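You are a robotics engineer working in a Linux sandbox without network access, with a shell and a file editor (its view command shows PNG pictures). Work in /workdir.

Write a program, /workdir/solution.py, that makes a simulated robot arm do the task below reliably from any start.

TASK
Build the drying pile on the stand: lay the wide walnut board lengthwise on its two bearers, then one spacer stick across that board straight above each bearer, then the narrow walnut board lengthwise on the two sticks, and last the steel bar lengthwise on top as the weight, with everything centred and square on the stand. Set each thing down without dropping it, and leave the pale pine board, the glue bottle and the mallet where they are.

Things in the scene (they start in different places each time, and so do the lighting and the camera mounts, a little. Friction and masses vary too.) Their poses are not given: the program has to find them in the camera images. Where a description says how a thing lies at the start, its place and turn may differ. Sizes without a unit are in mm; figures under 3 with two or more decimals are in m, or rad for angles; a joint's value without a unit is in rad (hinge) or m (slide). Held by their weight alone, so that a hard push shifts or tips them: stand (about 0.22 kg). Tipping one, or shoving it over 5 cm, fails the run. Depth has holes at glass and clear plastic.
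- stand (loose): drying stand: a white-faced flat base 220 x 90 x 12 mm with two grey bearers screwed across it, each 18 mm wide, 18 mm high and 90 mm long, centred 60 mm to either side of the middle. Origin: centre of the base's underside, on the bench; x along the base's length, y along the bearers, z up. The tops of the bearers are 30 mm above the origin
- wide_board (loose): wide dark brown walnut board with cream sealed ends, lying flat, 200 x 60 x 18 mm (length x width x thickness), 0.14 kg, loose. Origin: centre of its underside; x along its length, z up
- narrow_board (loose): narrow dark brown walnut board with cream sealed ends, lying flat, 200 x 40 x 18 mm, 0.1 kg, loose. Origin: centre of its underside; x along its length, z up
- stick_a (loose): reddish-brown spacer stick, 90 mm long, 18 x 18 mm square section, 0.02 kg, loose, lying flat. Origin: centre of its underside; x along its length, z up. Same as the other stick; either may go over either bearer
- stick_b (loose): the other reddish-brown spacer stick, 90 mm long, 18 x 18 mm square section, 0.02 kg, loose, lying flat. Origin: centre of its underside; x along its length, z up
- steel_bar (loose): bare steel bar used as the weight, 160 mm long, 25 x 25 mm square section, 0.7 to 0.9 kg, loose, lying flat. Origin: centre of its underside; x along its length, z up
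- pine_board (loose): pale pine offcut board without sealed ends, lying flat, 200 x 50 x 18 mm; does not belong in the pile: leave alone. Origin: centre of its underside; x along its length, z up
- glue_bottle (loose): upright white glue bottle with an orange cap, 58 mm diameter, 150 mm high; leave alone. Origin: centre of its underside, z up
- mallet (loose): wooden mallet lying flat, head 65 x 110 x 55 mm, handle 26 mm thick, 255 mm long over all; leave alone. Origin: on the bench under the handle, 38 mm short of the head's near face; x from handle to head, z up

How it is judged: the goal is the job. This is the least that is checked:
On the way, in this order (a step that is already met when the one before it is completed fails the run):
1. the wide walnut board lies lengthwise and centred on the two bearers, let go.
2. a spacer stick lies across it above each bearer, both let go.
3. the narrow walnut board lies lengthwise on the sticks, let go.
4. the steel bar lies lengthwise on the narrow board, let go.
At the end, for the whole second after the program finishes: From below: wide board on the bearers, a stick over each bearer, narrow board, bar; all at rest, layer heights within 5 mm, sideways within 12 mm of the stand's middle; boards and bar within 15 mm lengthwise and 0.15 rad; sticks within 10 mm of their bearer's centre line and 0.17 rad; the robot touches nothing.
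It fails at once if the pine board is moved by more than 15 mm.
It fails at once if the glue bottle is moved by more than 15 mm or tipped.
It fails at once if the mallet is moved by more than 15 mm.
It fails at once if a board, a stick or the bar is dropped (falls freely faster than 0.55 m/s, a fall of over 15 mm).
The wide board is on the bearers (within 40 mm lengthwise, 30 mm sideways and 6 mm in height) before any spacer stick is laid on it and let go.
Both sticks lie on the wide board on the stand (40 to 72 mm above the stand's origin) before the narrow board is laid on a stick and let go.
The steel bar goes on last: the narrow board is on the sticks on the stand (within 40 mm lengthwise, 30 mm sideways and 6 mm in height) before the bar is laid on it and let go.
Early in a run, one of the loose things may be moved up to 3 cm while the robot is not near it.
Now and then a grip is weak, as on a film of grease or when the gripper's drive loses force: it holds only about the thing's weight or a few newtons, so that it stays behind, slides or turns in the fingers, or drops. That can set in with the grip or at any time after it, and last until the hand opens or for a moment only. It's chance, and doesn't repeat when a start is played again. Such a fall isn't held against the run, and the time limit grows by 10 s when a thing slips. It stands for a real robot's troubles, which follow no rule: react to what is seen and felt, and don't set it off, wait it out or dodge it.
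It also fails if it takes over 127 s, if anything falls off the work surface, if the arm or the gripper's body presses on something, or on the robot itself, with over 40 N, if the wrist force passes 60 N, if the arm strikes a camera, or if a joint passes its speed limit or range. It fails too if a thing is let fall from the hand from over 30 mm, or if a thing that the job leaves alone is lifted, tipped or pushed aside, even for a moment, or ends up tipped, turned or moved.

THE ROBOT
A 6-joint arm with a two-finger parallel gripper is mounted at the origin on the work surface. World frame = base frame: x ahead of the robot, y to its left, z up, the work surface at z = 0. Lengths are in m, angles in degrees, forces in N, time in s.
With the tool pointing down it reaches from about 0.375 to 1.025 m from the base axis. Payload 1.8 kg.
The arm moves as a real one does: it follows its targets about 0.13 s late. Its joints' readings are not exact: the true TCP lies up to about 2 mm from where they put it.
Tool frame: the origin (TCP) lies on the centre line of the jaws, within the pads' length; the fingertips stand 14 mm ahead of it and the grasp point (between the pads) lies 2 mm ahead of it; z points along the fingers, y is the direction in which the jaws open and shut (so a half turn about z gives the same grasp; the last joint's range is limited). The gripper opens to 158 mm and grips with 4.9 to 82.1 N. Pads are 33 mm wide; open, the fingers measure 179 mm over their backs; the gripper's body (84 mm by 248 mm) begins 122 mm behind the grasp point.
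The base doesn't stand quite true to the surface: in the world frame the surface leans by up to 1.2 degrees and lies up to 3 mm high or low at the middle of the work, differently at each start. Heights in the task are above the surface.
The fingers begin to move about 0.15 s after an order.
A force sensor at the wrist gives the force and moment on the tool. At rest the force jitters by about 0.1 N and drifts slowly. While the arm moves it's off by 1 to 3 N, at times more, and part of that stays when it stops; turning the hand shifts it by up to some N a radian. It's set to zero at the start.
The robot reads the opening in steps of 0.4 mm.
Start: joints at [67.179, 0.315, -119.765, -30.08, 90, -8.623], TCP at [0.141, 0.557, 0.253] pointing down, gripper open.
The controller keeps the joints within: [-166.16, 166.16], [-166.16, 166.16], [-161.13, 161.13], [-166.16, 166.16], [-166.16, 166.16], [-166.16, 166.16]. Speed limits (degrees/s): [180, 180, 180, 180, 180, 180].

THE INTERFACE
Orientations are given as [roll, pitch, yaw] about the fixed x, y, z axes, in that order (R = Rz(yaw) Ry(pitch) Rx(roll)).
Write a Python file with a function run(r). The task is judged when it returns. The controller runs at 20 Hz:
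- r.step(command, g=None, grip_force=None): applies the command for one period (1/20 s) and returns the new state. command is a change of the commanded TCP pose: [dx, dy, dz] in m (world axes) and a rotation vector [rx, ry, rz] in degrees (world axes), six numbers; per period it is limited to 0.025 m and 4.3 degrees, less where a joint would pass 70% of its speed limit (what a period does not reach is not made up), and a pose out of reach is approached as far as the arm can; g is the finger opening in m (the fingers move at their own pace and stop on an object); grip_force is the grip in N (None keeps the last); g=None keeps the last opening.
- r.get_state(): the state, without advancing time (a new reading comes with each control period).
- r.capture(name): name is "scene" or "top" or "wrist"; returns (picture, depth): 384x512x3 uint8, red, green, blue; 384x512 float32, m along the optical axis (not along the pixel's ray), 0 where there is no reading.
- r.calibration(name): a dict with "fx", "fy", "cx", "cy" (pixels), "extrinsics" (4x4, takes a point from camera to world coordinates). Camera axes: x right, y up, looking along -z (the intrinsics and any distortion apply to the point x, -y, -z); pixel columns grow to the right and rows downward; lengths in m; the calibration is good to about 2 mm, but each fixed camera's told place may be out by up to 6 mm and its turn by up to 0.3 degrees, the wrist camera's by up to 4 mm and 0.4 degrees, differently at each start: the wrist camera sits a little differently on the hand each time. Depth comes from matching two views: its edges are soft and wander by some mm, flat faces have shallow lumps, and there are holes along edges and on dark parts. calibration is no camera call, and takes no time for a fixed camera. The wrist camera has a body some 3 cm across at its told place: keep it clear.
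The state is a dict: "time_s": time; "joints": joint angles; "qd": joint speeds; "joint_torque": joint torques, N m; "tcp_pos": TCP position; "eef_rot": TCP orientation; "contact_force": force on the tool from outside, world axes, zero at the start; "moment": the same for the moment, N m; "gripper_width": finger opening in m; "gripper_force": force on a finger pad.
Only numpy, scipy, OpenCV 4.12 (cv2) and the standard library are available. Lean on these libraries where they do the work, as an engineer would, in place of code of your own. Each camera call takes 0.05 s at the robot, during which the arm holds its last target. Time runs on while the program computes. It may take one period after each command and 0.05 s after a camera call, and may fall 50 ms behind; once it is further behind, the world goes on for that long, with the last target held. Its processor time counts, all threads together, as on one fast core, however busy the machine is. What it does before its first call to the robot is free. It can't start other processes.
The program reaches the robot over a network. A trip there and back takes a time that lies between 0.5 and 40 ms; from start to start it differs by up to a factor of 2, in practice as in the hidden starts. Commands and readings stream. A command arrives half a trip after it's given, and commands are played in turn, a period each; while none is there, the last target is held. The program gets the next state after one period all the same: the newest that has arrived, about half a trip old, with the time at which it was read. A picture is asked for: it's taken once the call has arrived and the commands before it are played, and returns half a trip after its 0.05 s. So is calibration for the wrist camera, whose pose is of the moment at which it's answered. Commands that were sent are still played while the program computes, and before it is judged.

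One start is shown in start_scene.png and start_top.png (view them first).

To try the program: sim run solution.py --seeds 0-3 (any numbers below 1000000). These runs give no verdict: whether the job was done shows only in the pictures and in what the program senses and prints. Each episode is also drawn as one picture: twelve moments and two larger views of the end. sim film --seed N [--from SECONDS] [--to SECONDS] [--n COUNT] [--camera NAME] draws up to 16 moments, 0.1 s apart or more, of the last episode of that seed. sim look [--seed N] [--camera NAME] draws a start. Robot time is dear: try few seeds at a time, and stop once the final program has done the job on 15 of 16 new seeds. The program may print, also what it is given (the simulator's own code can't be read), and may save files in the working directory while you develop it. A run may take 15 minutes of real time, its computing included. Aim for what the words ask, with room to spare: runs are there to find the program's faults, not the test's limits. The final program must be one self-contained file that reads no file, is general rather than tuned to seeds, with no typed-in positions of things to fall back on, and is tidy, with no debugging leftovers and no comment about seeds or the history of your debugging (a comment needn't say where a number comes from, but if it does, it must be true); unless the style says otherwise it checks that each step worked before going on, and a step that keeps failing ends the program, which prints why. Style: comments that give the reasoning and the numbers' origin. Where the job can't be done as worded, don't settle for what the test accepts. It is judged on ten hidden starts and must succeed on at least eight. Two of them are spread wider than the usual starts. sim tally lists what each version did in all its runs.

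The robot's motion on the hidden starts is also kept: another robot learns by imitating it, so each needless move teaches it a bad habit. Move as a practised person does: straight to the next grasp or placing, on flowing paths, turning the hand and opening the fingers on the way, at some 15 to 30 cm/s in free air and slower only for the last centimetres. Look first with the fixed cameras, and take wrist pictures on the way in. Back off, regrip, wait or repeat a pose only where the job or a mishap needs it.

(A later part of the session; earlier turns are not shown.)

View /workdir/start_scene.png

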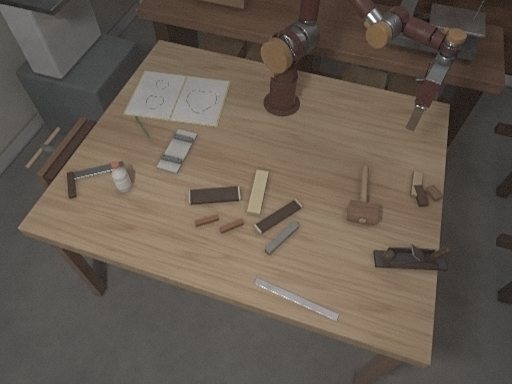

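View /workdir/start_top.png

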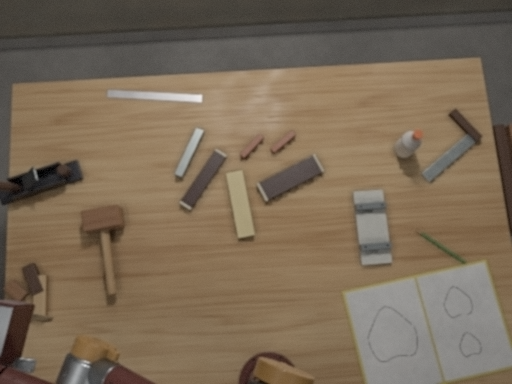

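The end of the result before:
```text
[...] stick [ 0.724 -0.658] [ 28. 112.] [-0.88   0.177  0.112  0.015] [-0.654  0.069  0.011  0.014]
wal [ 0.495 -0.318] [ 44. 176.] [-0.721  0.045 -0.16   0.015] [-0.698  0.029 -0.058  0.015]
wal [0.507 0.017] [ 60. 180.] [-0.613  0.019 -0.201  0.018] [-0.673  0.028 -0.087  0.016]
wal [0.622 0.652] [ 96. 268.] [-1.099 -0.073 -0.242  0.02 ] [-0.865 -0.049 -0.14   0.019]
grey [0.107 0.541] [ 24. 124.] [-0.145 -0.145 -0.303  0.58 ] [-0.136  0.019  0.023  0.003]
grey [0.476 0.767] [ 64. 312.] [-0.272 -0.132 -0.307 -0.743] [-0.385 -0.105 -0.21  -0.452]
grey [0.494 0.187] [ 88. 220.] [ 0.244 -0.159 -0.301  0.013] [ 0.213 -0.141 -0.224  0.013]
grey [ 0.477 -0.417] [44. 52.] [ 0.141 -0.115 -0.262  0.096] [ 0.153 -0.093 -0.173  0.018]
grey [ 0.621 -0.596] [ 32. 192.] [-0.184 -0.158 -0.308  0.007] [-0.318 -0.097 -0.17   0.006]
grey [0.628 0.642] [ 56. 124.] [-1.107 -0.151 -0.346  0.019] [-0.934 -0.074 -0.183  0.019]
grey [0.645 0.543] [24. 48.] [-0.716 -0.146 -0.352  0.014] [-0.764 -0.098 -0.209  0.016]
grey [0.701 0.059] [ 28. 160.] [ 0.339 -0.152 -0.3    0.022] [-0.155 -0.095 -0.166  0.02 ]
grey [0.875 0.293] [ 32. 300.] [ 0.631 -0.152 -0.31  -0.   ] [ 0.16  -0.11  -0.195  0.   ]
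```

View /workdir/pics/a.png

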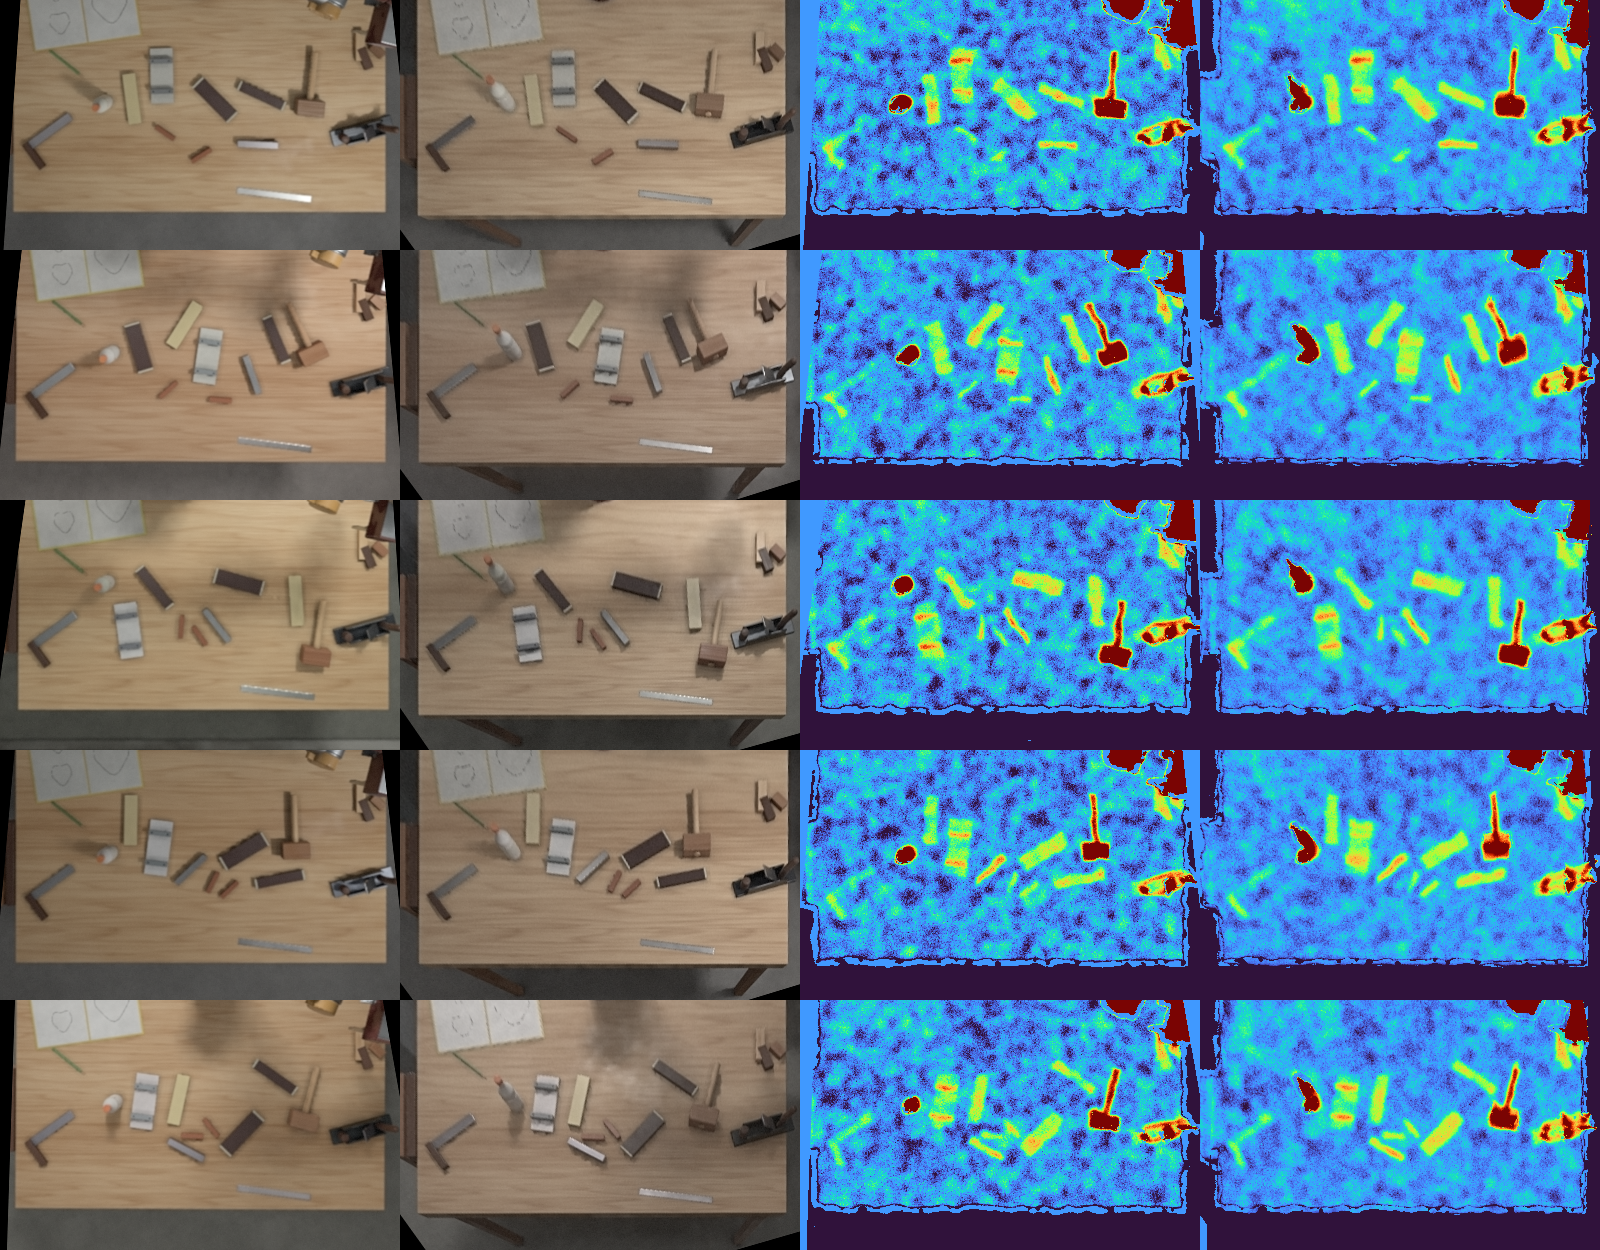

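```bash
cd /workdir; cat > exp.py <<'E'
import numpy as np, pickle, cv2, time
from scipy.spatial.transform import Rotation as Ro
def run(r):
    log=[];pics=[]
    s=r.get_state();cal=r.calibration('wrist');s0=s
    cmd=np.r_[s['tcp_pos'],s['eef_rot'][2]]
    R=Ro.from_euler('xyz',s['eef_rot'],degrees=True)
    top=r.capture('top');tc=r.calibration('top')
    r.step(np.r_[0,0,0,(Ro.from_euler('xyz',[180,0,cmd[3]],degrees=True)*R.inv()).as_rotvec(degrees=True)])
    def step(p,g=None,f=None,tag=''):
        d=p-cmd;cmd[:]=p;s=r.step([*d[:3],0,0,d[3]],g,f);log.append((cmd.copy(),s,tag));return s
    def pic(tag):
        a=r.get_state();im=r.capture('wrist');b=r.get_state();pics.append((tag,a,im,b,len(log)))
    def go(p,T,g=None,shots=(),hold=6):
        a=cmd.copy();p=np.array(p,float);n=int(T*20)
        for i in range(1,n+1):
            u=i/n;step(a+(p-a)*(3*u*u-2*u**3),g)
            if i in shots: pic('mov')
        for i in range(hold): step(p)
    go([.45,.25,.2,40],2.2)
    go([.497,.058,.14,0],1.6,.09);pic('ref')
    go([.497,.158,.14,0],.8)
    go([.497,-.08,.14,0],1.4,shots=(15,))
    go([.497,.158,.14,0],1.4,shots=(15,))
    go([.497,.058,.11,45],1.);pic('wide')
    go([.401,-.156,.12,0],1.6);pic('stand')
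    go([.629,-.142,.10,45],1.6,.045);pic('stick')
    go([.675,.231,.10,90],2.,.05);pic('bar')
    go([.478,.244,.10,65],1.4,.07);pic('narrow')
    go([.33,.08,.08,0],1.6);pic('inner')
    go([.58,.12,.1,0],1.5,.04)
    go([.58,.12,.028,0],.8)
    f0=log[-1][1]['contact_force'][2]
    for i in range(60):
        s=step(cmd-[0,0,.0006,0],tag='touch')
        if s['contact_force'][2]-f0>4: break
    for i in range(10): step(cmd.copy(),tag='hold')
    go([.58,.12,.1,0],.8,.158,hold=14);pic('end')
    pickle.dump((s0,cal,log,pics,top,tc),open('/workdir/exp.pkl','wb'))
E
sim run exp.py --seeds 3
cat > v4.py <<'E'
import pickle,numpy as np,cv2
from scipy.spatial.transform import Rotation as Ro
np.set_printoptions(precision=4,suppress=True,linewidth=190)
s0,cal,log,pics,top,tc=pickle.load(open('exp.pkl','rb'))
def pose(s):
    T=np.eye(4);T[:3,:3]=Ro.from_euler('xyz',s['eef_rot'],degrees=True).as_matrix();T[:3,3]=s['tcp_pos'];return T
X=np.linalg.inv(pose(s0))@cal['extrinsics']
marks=[p[4] for p in pics if p[0]=='mov']
for i,(c,s,t) in enumerate(log):
    if t or any(-4<i-m<7 for m in marks) or i%12==0: print(i,t,s['time_s'],c,(s['tcp_pos']-c[:3])*1e3,s['contact_force'].round(1),s['joints'].round(),round(s['gripper_width'],3))
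o=[]
for tag,a,(im,dep),b,n in pics:
    print(tag,a['time_s'],b['time_s'],a['tcp_pos'],b['tcp_pos'],b['eef_rot'],b['joints'])
    v,u=np.mgrid[:384,:512];c=cal
    P=np.stack([(u-c['cx'])/c['fx']*dep,-(v-c['cy'])/c['fy']*dep,-dep],-1);E=pose(b)@X;P=P@E[:3,:3].T+E[:3,3]
    h=cv2.applyColorMap(np.clip((P[...,2]+.01)/.05*255,0,255).astype('u1'),cv2.COLORMAP_TURBO);h[dep==0]=0
    o.append(np.hstack([im[...,::-1],h]))
    if tag in('ref','mov'):
        m=(P[...,2]>.01)&(P[...,2]<.03)&(dep>0);n,l=cv2.connectedComponents(cv2.morphologyEx(m.astype('u1'),cv2.MORPH_OPEN,np.ones((3,3))))
        k=l==l[np.unravel_index(np.argmin(np.where(m,np.hypot(P[...,0]-.497,P[...,1]-.058),9)),m.shape)]
        print('   ',cv2.minAreaRect(P[k][:,:2].astype('f4')))
    if tag=='end':
        m=(abs(P[...,0]-.58)<.03)&(abs(P[...,1]-.12)<.03)&(dep>0)&(P[...,2]<.01);print('table',np.median(P[m][:,2]))
cv2.imwrite('pics/a.png',np.vstack([np.hstack([o[i],o[i+1]]) for i in (0,2,4,6)]))
E
python3 v4.py
```

View /workdir/pics/a.png

```text
seed 3: ran (28.56 s)
  peaks (forces smoothed over 0.04 s; joint_speed as a share of its limit): {'wrist_N': 25.35, 'joint_speed': 0.46}
seed 3 drawn, picture: /workdir/pics/film_9_3.png
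1 run
0  0.175 [ 0.1406  0.5547  0.248  75.7407] [-0.3673  0.5157  0.1017] [-0.2 -0.4 -0.6] [  67.    1. -120.  -30.   90.   -9.] 0.158
12  0.775 [ 0.2053  0.491   0.2379 68.2677] [-21.501   24.2254   8.1216] [-0.7 -0.2 -1.2] [  61.   -3. -124.  -32.   90.  -10.] 0.158
24  1.375 [ 0.3266  0.3716  0.2191 54.2595] [-27.8816  30.8698   9.9313] [-0.7 -0.4  1. ] [  44.   -8. -132.  -34.   90.  -14.] 0.158
36  1.975 [ 0.429   0.2707  0.2033 42.4297] [-18.9151  18.7449   8.9173] [ 0.7 -1.2  0. ] [  25.   -6. -133.  -38.   90.  -19.] 0.158
48  2.575 [ 0.45  0.25  0.2  40.  ] [0.3296 2.3324 4.4394] [ 0.  -0.2 -0.4] [  20.   -3. -132.  -39.   90.  -20.] 0.158
60  3.175 [ 0.4628  0.1975  0.1836 29.0698] [-3.2225 23.1955 11.8071] [-0.4  1.4 -0.8] [  16.   -3. -133.  -41.   90.  -18.] 0.091
72  3.775 [0.4879 0.095  0.1516 7.7124] [-3.6748 24.4312 11.9031] [ 0.7 -0.3  0.3] [   4.   -1. -137.  -47.   90.   -8.] 0.09
84  4.375 [0.497 0.058 0.14  0.   ] [0.8761 2.6911 4.5773] [ 0.1 -0.6 -0.4] [  -3.    2. -138.  -50.   90.   -3.] 0.09
96  5.0417 [0.497  0.1173 0.14   0.    ] [ -1.1582 -24.9656   2.4885] [ 0.5 -0.4 -0.5] [   1.    3. -137.  -50.   90.    1.] 0.09
108  5.6417 [0.497 0.158 0.14  0.   ] [1.1422 1.7858 4.4702] [ 0.1 -0.3 -0.4] [   8.    5. -135.  -50.   90.    8.] 0.09
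120  6.2417 [0.497  0.0767 0.14   0.    ] [ 1.0774 34.9848  3.7936] [-1.1  1.1 -0. ] [   3.    3. -136.  -50.   90.    3.] 0.09
122  6.3417 [0.497  0.0517 0.14   0.    ] [ 0.9913 37.217   3.7393] [-0.5  0.5 -0.8] [   0.    3. -137.  -50.   90.    0.] 0.09
123  6.3917 [0.497 0.039 0.14  0.   ] [ 0.9709 37.8791  3.764 ] [ 0.3  0.8 -1.3] [  -1.    3. -137.  -50.   90.   -1.] 0.09
124  6.4417 [0.497  0.0263 0.14   0.    ] [ 0.9173 38.1482  3.7292] [ 0.1 -0.3 -1.1] [  -2.    2. -137.  -50.   90.   -3.] 0.09
125  6.5583 [0.497  0.0137 0.14   0.    ] [ 0.8232 22.1071  3.703 ] [-0.1 -5.1 -0.2] [  -6.    2. -138.  -50.   90.   -6.] 0.09
126  6.6083 [0.497  0.0013 0.14   0.    ] [ 0.7994 29.8485  3.6868] [0.9 1.4 0.3] [  -6.    2. -138.  -50.   90.   -6.] 0.09
127  6.6583 [ 0.497  -0.0106  0.14    0.    ] [ 0.4814 35.3001  3.6545] [-0.3  5.4 -0.9] [  -7.    2. -138.  -50.   90.   -7.] 0.09
128  6.7083 [ 0.497 -0.022  0.14   0.   ] [ 0.4683 34.5837  3.5824] [-0.4 -0.2 -0.8] [  -8.    2. -138.  -50.   90.   -9.] 0.09
129  6.7583 [ 0.497  -0.0328  0.14    0.    ] [ 0.6425 34.5518  3.6523] [ 0.9  1.3 -0.1] [ -10.    2. -138.  -50.   90.  -10.] 0.09
130  6.8083 [ 0.497  -0.0428  0.14    0.    ] [ 0.5844 33.2001  3.7096] [ 0.8  0.1 -0.4] [ -11.    2. -138.  -50.   90.  -11.] 0.09
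131  6.8583 [ 0.497  -0.0519  0.14    0.    ] [ 0.1955 30.6593  3.6181] [ 0.2 -0.4 -1.1] [ -12.    2. -138.  -50.   90.  -12.] 0.09
132  6.9083 [ 0.497  -0.0599  0.14    0.    ] [-0.4276 28.5781  3.6036] [ 0.8 -0.6 -0.5] [ -14.    2. -138.  -50.   90.  -14.] 0.09
144  7.5083 [ 0.497  -0.0791  0.14    0.    ] [0.2601 1.9833 4.1866] [ 0.2 -0.3 -0.5] [ -19.    2. -137.  -50.   90.  -19.] 0.09
156  8.1083 [0.497  0.0263 0.14   0.    ] [  2.6955 -33.1079   4.1857] [ 0.4 -1.1  0.7] [ -11.    2. -138.  -50.   90.  -11.] 0.09
157  8.1583 [0.497 0.039 0.14  0.   ] [  2.7209 -33.7171   4.1742] [-0.4 -1.1 -0.2] [  -9.    2. -138.  -50.   90.   -9.] 0.09
158  8.2083 [0.497  0.0517 0.14   0.    ] [  2.4705 -33.9186   4.2101] [-1.  -1.1 -1. ] [  -8.    2. -138.  -50.   90.   -8.] 0.09
159  8.325 [0.497  0.0643 0.14   0.    ] [  0.5742 -17.6062   4.1735] [0.1 4.6 0.4] [  -5.    2. -138.  -50.   90.   -5.] 0.09
160  8.375 [0.497  0.0767 0.14   0.    ] [ -0.0457 -25.2318   4.1331] [-0.5 -2.2  0.2] [  -4.    2. -138.  -50.   90.   -4.] 0.09
161  8.425 [0.497  0.0886 0.14   0.    ] [ -0.0231 -30.5496   4.1673] [ 0.2 -5.6 -0.3] [  -3.    2. -138.  -50.   90.   -3.] 0.09
162  8.475 [0.497 0.1   0.14  0.   ] [  0.0195 -29.792    4.4291] [0.2 0.7 0.7] [  -2.    2. -137.  -50.   90.   -2.] 0.09
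163  8.525 [0.497  0.1108 0.14   0.    ] [  0.2355 -29.9045   4.6181] [ 0.6 -1.1 -0.3] [  -1.    2. -137.  -50.   90.   -0.] 0.09
164  8.575 [0.497  0.1208 0.14   0.    ] [  0.4513 -28.5158   4.6841] [ 1.1 -0.6 -0.1] [   1.    3. -137.  -50.   90.    1.] 0.09
165  8.625 [0.497  0.1299 0.14   0.    ] [  0.4553 -26.0086   4.7772] [0.1 0.6 0.1] [   2.    3. -137.  -50.   90.    2.] 0.09
168  8.775 [0.497  0.1504 0.14   0.    ] [  0.8226 -17.2158   5.0293] [-0.4  1.  -0.4] [   5.    4. -136.  -50.   90.    5.] 0.09
180  9.375 [0.497  0.1519 0.1382 2.7337] [1.1584 8.0055 6.4512] [-0.4 -0.2 -0.2] [   8.    5. -135.  -50.   90.    8.] 0.09
192  9.975 [ 0.497   0.0736  0.1147 37.9688] [ 2.0657 23.5816 11.4615] [ 0.4 -0.9 -1.4] [   1.    6. -137.  -54.   90.  -29.] 0.09
204  10.6417 [ 0.4967  0.0574  0.11   44.8709] [1.514  3.8915 4.8892] [-0.2 -0.2 -0.6] [  -3.    7. -139.  -56.   90.  -48.] 0.09
216  11.2417 [ 0.4623 -0.0193  0.1136 28.754 ] [12.1509 27.3078  2.8857] [-0.8  1.  -0.1] [ -10.    3. -142.  -56.   90.  -44.] 0.09
228  11.8417 [ 0.4128 -0.1298  0.1188  5.5179] [12.9367 23.062   5.281 ] [ 0.1  0.3 -1.3] [ -26.   -3. -147.  -56.   90.  -36.] 0.09
240  12.4417 [ 0.401 -0.156  0.12   0.   ] [1.2416 2.3565 4.6888] [ 0.1 -0.3 -0.5] [ -33.   -4. -148.  -54.   90.  -33.] 0.09
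252  13.1083 [ 0.4633 -0.1522  0.1145 12.2964] [-25.7248  -0.261    5.7768] [-0.8 -0.4 -0.4] [ -30.    1. -144.  -55.   90.  -37.] 0.045
264  13.7083 [ 0.585  -0.1447  0.1039 36.3235] [-25.8941  -1.9715   5.9656] [-0.4 -0.2 -0.7] [ -23.   15. -129.  -54.   90.  -54.] 0.045
276  14.3083 [ 0.629 -0.142  0.1   45.   ] [-0.0949  1.245   3.4477] [ 0.5 -0.  -0.5] [ -21.   22. -119.  -51.   91.  -65.] 0.045
288  14.975 [ 0.6349 -0.0938  0.1    50.8092] [ -0.5463 -21.4536   3.7876] [-0.1 -0.5 -0.8] [ -18.   22. -119.  -51.   91.  -66.] 0.05
300  15.575 [ 0.6537  0.0585  0.1    69.1861] [ -4.6801 -35.5429   6.591 ] [ 0.1 -0.4 -0.9] [  -6.   22. -118.  -51.   91.  -70.] 0.05
312  16.175 [ 0.6713  0.2007  0.1    86.348 ] [ -4.1367 -22.5616   6.0107] [ 0.4 -0.6 -1.2] [   7.   26. -112.  -48.   91.  -76.] 0.05
324  16.775 [ 0.675  0.231  0.1   90.   ] [0.6959 1.7526 4.2643] [ 0.  -0.4 -0.5] [  12.   29. -108.  -47.   91.  -78.] 0.05
336  17.4417 [ 0.6077  0.2354  0.1    81.4564] [26.3536  0.7259  2.8717] [ 0.  -0.2 -1.1] [  13.   25. -114.  -49.   91.  -72.] 0.07
348  18.0417 [ 0.4946  0.2429  0.1    67.1069] [21.5779  1.6423  4.4036] [-0.6 -0.5  0.1] [  16.   15. -130.  -55.   91.  -54.] 0.07
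360  18.7083 [ 0.4776  0.2435  0.0999 64.8135] [1.6082 2.8316 4.7174] [ 0.2 -0.1 -0.6] [  18.   12. -134.  -57.   90.  -47.] 0.07
372  19.3083 [ 0.4246  0.1848  0.0928 41.5335] [17.3553 24.6433  7.2377] [ 1.  -0.5 -1.1] [  15.    8. -141.  -60.   90.  -35.] 0.07
384  19.9083 [0.3481 0.1001 0.0825 7.9703] [15.8953 21.3894  7.6864] [-1.1 -0.4 -0. ] [   5.   -3. -156.  -64.   90.  -10.] 0.07
396  20.5083 [0.33 0.08 0.08 0.  ] [4.0048 3.2955 6.7556] [-0.4 -0.3 -0.2] [  -0.   -8. -161.  -64.   90.   -1.] 0.07
408  21.1833 [0.4062 0.0922 0.0861 0.    ] [-28.411   -4.622    2.0876] [ 0.8  0.4 -0.3] [   0.   -2. -155.  -64.   90.    1.] 0.04
420  21.7833 [0.5455 0.1145 0.0972 0.    ] [-26.6036  -5.3463   1.0064] [ 0.8  0.3 -0.7] [   3.   12. -136.  -58.   90.    3.] 0.04
432  22.3833 [0.58 0.12 0.1  0.  ] [1.1551 1.4537 3.65  ] [-0.1  0.2 -0.3] [   4.   17. -126.  -54.   90.    4.] 0.04
444  22.9833 [0.58   0.12   0.0447 0.    ] [ 3.5523  2.8123 23.437 ] [ 0.2 -0.2 -0.4] [   4.   22. -127.  -60.   90.    4.] 0.04
456 touch 23.5833 [0.58   0.12   0.0274 0.    ] [2.6457 2.6891 6.0984] [ 0.1 -0.4 -0.7] [   4.   27. -128.  -66.   90.    4.] 0.04
457 touch 23.6333 [0.58   0.12   0.0268 0.    ] [2.3901 2.6556 6.5319] [ 0.2 -0.2 -0.3] [   4.   27. -128.  -66.   90.    4.] 0.04
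458 touch 23.6833 [0.58   0.12   0.0262 0.    ] [2.4627 2.6728 7.1493] [-0.  -0.3 -0.1] [   4.   27. -128.  -66.   90.    4.] 0.04
459 touch 23.7333 [0.58   0.12   0.0256 0.    ] [2.7846 2.7028 7.5736] [ 0.5 -0.   0.2] [   4.   27. -128.  -66.   90.    4.] 0.04
460 touch 23.7833 [0.58  0.12  0.025 0.   ] [2.7446 2.6229 7.5856] [ 0.2 -0.1 -0.2] [   4.   27. -128.  -66.   90.    4.] 0.04
461 touch 23.8333 [0.58   0.12   0.0244 0.    ] [2.433  2.6233 7.309 ] [ 0.3  0.2 -0.3] [   4.   27. -128.  -66.   90.    4.] 0.04
462 touch 23.8833 [0.58   0.12   0.0238 0.    ] [2.2128 2.6704 7.0742] [ 0.2  0.3 -0.1] [   4.   28. -128.  -66.   90.    4.] 0.04
463 touch 23.9333 [0.58   0.12   0.0232 0.    ] [2.1263 2.612  6.947 ] [ 0.2 -0.1 -0. ] [   4.   28. -128.  -66.   90.    4.] 0.04
464 touch 23.9833 [0.58   0.12   0.0226 0.    ] [2.1178 2.6047 6.886 ] [ 0.1 -0.3 -0.3] [   4.   28. -128.  -66.   90.    4.] 0.04
465 touch 24.0333 [0.58  0.12  0.022 0.   ] [2.1626 2.6429 6.9041] [ 0.5  0.1 -0.2] [   4.   28. -128.  -66.   90.    4.] 0.04
466 touch 24.0833 [0.58   0.12   0.0214 0.    ] [2.1581 2.6647 6.8646] [ 0.4  0.1 -0.3] [   4.   28. -128.  -66.   90.    4.] 0.04
467 touch 24.1333 [0.58   0.12   0.0208 0.    ] [2.1045 2.6282 6.7949] [ 0.  -0.1 -0.2] [   4.   28. -128.  -66.   90.    4.] 0.04
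468 touch 24.1833 [0.58   0.12   0.0202 0.    ] [2.1066 2.6355 6.8019] [ 0.1 -0.1 -0.4] [   4.   28. -128.  -67.   90.    4.] 0.04
469 touch 24.2333 [0.58   0.12   0.0196 0.    ] [2.0904 2.649  6.7762] [ 0.1 -0.  -0.1] [   4.   28. -128.  -67.   90.    4.] 0.04
470 touch 24.2833 [0.58  0.12  0.019 0.   ] [2.0744 2.6438 6.7754] [ 0.2 -0.  -0.2] [   4.   28. -128.  -67.   90.    4.] 0.04
471 touch 24.3333 [0.58   0.12   0.0184 0.    ] [2.095  2.6283 6.768 ] [ 0.2  0.1 -0.5] [   4.   28. -128.  -67.   90.    4.] 0.04
472 touch 24.3833 [0.58   0.12   0.0178 0.    ] [2.066  2.6471 6.7531] [ 0.1  0.2 -0.2] [   4.   29. -128.  -67.   90.    4.] 0.04
473 touch 24.4333 [0.58   0.12   0.0172 0.    ] [2.0692 2.602  6.7454] [-0.1 -0.3 -0. ] [   4.   29. -128.  -67.   90.    4.] 0.04
474 touch 24.4833 [0.58   0.12   0.0166 0.    ] [2.1227 2.6595 6.8095] [-0.  -0.2 -0.1] [   4.   29. -128.  -67.   90.    4.] 0.04
475 touch 24.5333 [0.58  0.12  0.016 0.   ] [2.0657 2.6484 6.7641] [ 0.2 -0.2 -0.1] [   4.   29. -128.  -67.   90.    4.] 0.04
476 touch 24.5833 [0.58   0.12   0.0154 0.    ] [2.0751 2.6342 6.7715] [ 0.2 -0.1 -0. ] [   4.   29. -128.  -67.   90.    4.] 0.04
477 touch 24.6333 [0.58   0.12   0.0148 0.    ] [2.0911 2.6317 6.7743] [ 0.1 -0.3 -0.2] [   4.   29. -128.  -67.   90.    4.] 0.04
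478 touch 24.6833 [0.58   0.12   0.0142 0.    ] [2.0894 2.6593 6.7917] [ 0.4 -0.5 -0.1] [   4.   29. -128.  -67.   90.    4.] 0.04
479 touch 24.7333 [0.58   0.12   0.0136 0.    ] [2.0902 2.6528 6.7682] [ 0.1 -0.3 -0.2] [   4.   29. -128.  -68.   90.    4.] 0.04
480 touch 24.7833 [0.58  0.12  0.013 0.   ] [2.0923 2.6618 6.7795] [ 0.1 -0.2 -0.1] [   4.   29. -128.  -68.   90.    4.] 0.04
481 touch 24.8333 [0.58   0.12   0.0124 0.    ] [2.096  2.6556 6.7995] [ 0.2 -0.1 -0.4] [   4.   29. -128.  -68.   90.    4.] 0.04
482 touch 24.8833 [0.58   0.12   0.0118 0.    ] [2.0959 2.6428 6.7804] [ 0.  -0.1 -0.1] [   4.   29. -128.  -68.   90.    4.] 0.04
483 touch 24.9333 [0.58   0.12   0.0112 0.    ] [2.0747 2.6749 6.769 ] [ 0.3 -0.2 -0.2] [   4.   29. -128.  -68.   90.    4.] 0.04
484 touch 24.9833 [0.58   0.12   0.0106 0.    ] [2.0987 2.6181 6.7781] [ 0.   0.3 -0.4] [   4.   30. -128.  -68.   90.    4.] 0.04
485 touch 25.0333 [0.58 0.12 0.01 0.  ] [2.0572 2.6517 6.7433] [ 0.4  0.1 -0.1] [   4.   30. -128.  -68.   90.    4.] 0.04
486 touch 25.0833 [0.58   0.12   0.0094 0.    ] [2.072  2.6402 6.7816] [ 0.1  0.  -0.4] [   4.   30. -128.  -68.   90.    4.] 0.04
487 touch 25.1333 [0.58   0.12   0.0088 0.    ] [2.0736 2.632  6.7724] [ 0.2  0.1 -0.3] [   4.   30. -128.  -68.   90.    4.] 0.04
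488 touch 25.1833 [0.58   0.12   0.0082 0.    ] [2.1666 2.6328 6.871 ] [-3.9 -1.   8.1] [   4.   30. -128.  -68.   90.    4.] 0.04
489 hold 25.2333 [0.58   0.12   0.0082 0.    ] [2.1985 2.6322 6.8203] [-8.8 -1.8 13.9] [   4.   30. -128.  -68.   90.    4.] 0.04
490 hold 25.2833 [0.58   0.12   0.0082 0.    ] [2.2079 2.6661 6.7736] [-12.4  -2.7  19.3] [   4.   30. -128.  -69.   90.    4.] 0.04
491 hold 25.3333 [0.58   0.12   0.0082 0.    ] [2.2191 2.6354 6.7816] [-13.8  -3.   21.6] [   4.   30. -128.  -69.   90.    4.] 0.04
492 hold 25.3833 [0.58   0.12   0.0082 0.    ] [2.156  2.6632 6.7171] [-13.7  -3.   21.2] [   4.   30. -128.  -69.   90.    4.] 0.04
493 hold 25.4333 [0.58   0.12   0.0082 0.    ] [2.2178 2.6354 6.7687] [-13.8  -2.9  21.2] [   4.   30. -128.  -69.   90.    4.] 0.04
494 hold 25.4833 [0.58   0.12   0.0082 0.    ] [2.1909 2.6289 6.7495] [-13.7  -3.1  21. ] [   4.   30. -128.  -69.   90.    4.] 0.04
495 hold 25.5333 [0.58   0.12   0.0082 0.    ] [2.1878 2.6662 6.7561] [-13.6  -3.   20.8] [   4.   30. -128.  -69.   90.    4.] 0.04
496 hold 25.5833 [0.58   0.12   0.0082 0.    ] [2.1772 2.6557 6.7477] [-13.8  -2.9  20.9] [   4.   30. -128.  -69.   90.    4.] 0.04
497 hold 25.6333 [0.58   0.12   0.0082 0.    ] [2.1882 2.652  6.7704] [-13.7  -3.   20.8] [   4.   30. -128.  -69.   90.    4.] 0.04
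498 hold 25.6833 [0.58   0.12   0.0082 0.    ] [2.1645 2.6331 6.7369] [-13.7  -3.   20.9] [   4.   30. -128.  -69.   90.    4.] 0.04
504  25.9833 [0.58   0.12   0.0372 0.    ] [  0.1442   2.978  -17.3981] [-0.8  0.9 -2.8] [   4.   29. -128.  -67.   90.    4.] 0.068
516  26.5833 [0.58 0.12 0.1  0.  ] [0.1096 2.3051 0.9994] [-0.1 -0.8  0.9] [   4.   18. -127.  -55.   90.    4.] 0.158
528  27.1833 [0.58 0.12 0.1  0.  ] [1.867  2.6474 4.8677] [ 0.1 -0.2 -0.5] [   4.   17. -126.  -54.   90.    4.] 0.158
ref 4.525 4.5917 [0.498  0.0606 0.1446] [0.4979 0.0605 0.1446] [179.9189  -0.7049   0.0273] [  -2.9408    2.0871 -137.5103  -50.3055   89.9555   -2.9678]
    ((0.4742063581943512, 0.061057835817337036), (0.2047879695892334, 0.06645119190216064), 44.72029113769531)
mov 6.4417 6.5083 [0.4979 0.0644 0.1437] [0.4979 0.0475 0.1437] [179.7455  -0.4481   0.123 ] [  -4.3454    2.0722 -137.526   -50.0647   89.7812   -4.4683]
    ((0.47453126311302185, 0.049217864871025085), (0.2067379206418991, 0.06478047370910645), 44.4616813659668)
mov 8.2083 8.275 [0.4995 0.0178 0.1442] [0.4986 0.0349 0.1442] [-179.9385   -0.6662   -0.1071] [  -6.0067    1.9038 -137.745   -50.3052   90.1296   -5.8992]
    ((0.47415590286254883, 0.07542815804481506), (0.2060217708349228, 0.06664998829364777), 45.16737747192383)
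wide 10.525 10.5917 [0.4987 0.0621 0.1154] [0.4984 0.0616 0.115 ] [179.8681  -0.6308  45.1439] [  -3.0639    6.583  -138.8572  -55.959    90.3824  -48.2054]
stand 12.4917 12.5583 [ 0.4022 -0.1536  0.1247] [ 0.4021 -0.1537  0.1246] [179.8972  -0.7432   0.0133] [ -32.6923   -4.0759 -147.8367  -54.4417   90.3151  -32.703 ]
stick 14.4583 14.525 [ 0.6292 -0.14    0.1036] [ 0.6292 -0.1399  0.1035] [179.956   -0.6253  44.9803] [ -20.4753   22.178  -118.797   -51.2748   90.5505  -65.4539]
bar 16.825 16.8917 [0.6757 0.2329 0.1044] [0.6758 0.233  0.1044] [179.916   -0.7097  89.9782] [  11.8172   28.5604 -107.7755  -46.5638   90.6774  -78.1592]
narrow 18.5917 18.6583 [0.4793 0.2465 0.1048] [0.4793 0.2464 0.1047] [179.8922  -0.7045  65.0191] [  17.7604   12.0148 -134.2709  -56.8431   90.4442  -47.2559]
inner 20.5583 20.6333 [0.3337 0.0831 0.0865] [0.3334 0.0829 0.0863] [179.8955  -0.8548   0.0521] [  -0.4888   -8.152  -161.0945  -63.7983   89.9035   -0.5409]
end 27.1833 27.25 [0.5819 0.1226 0.1049] [0.582  0.1225 0.105 ] [179.857   -0.6015   0.0165] [   3.6424   17.4135 -126.2846  -54.2894   89.8193    3.6257]
table 0.002926256110292763
```

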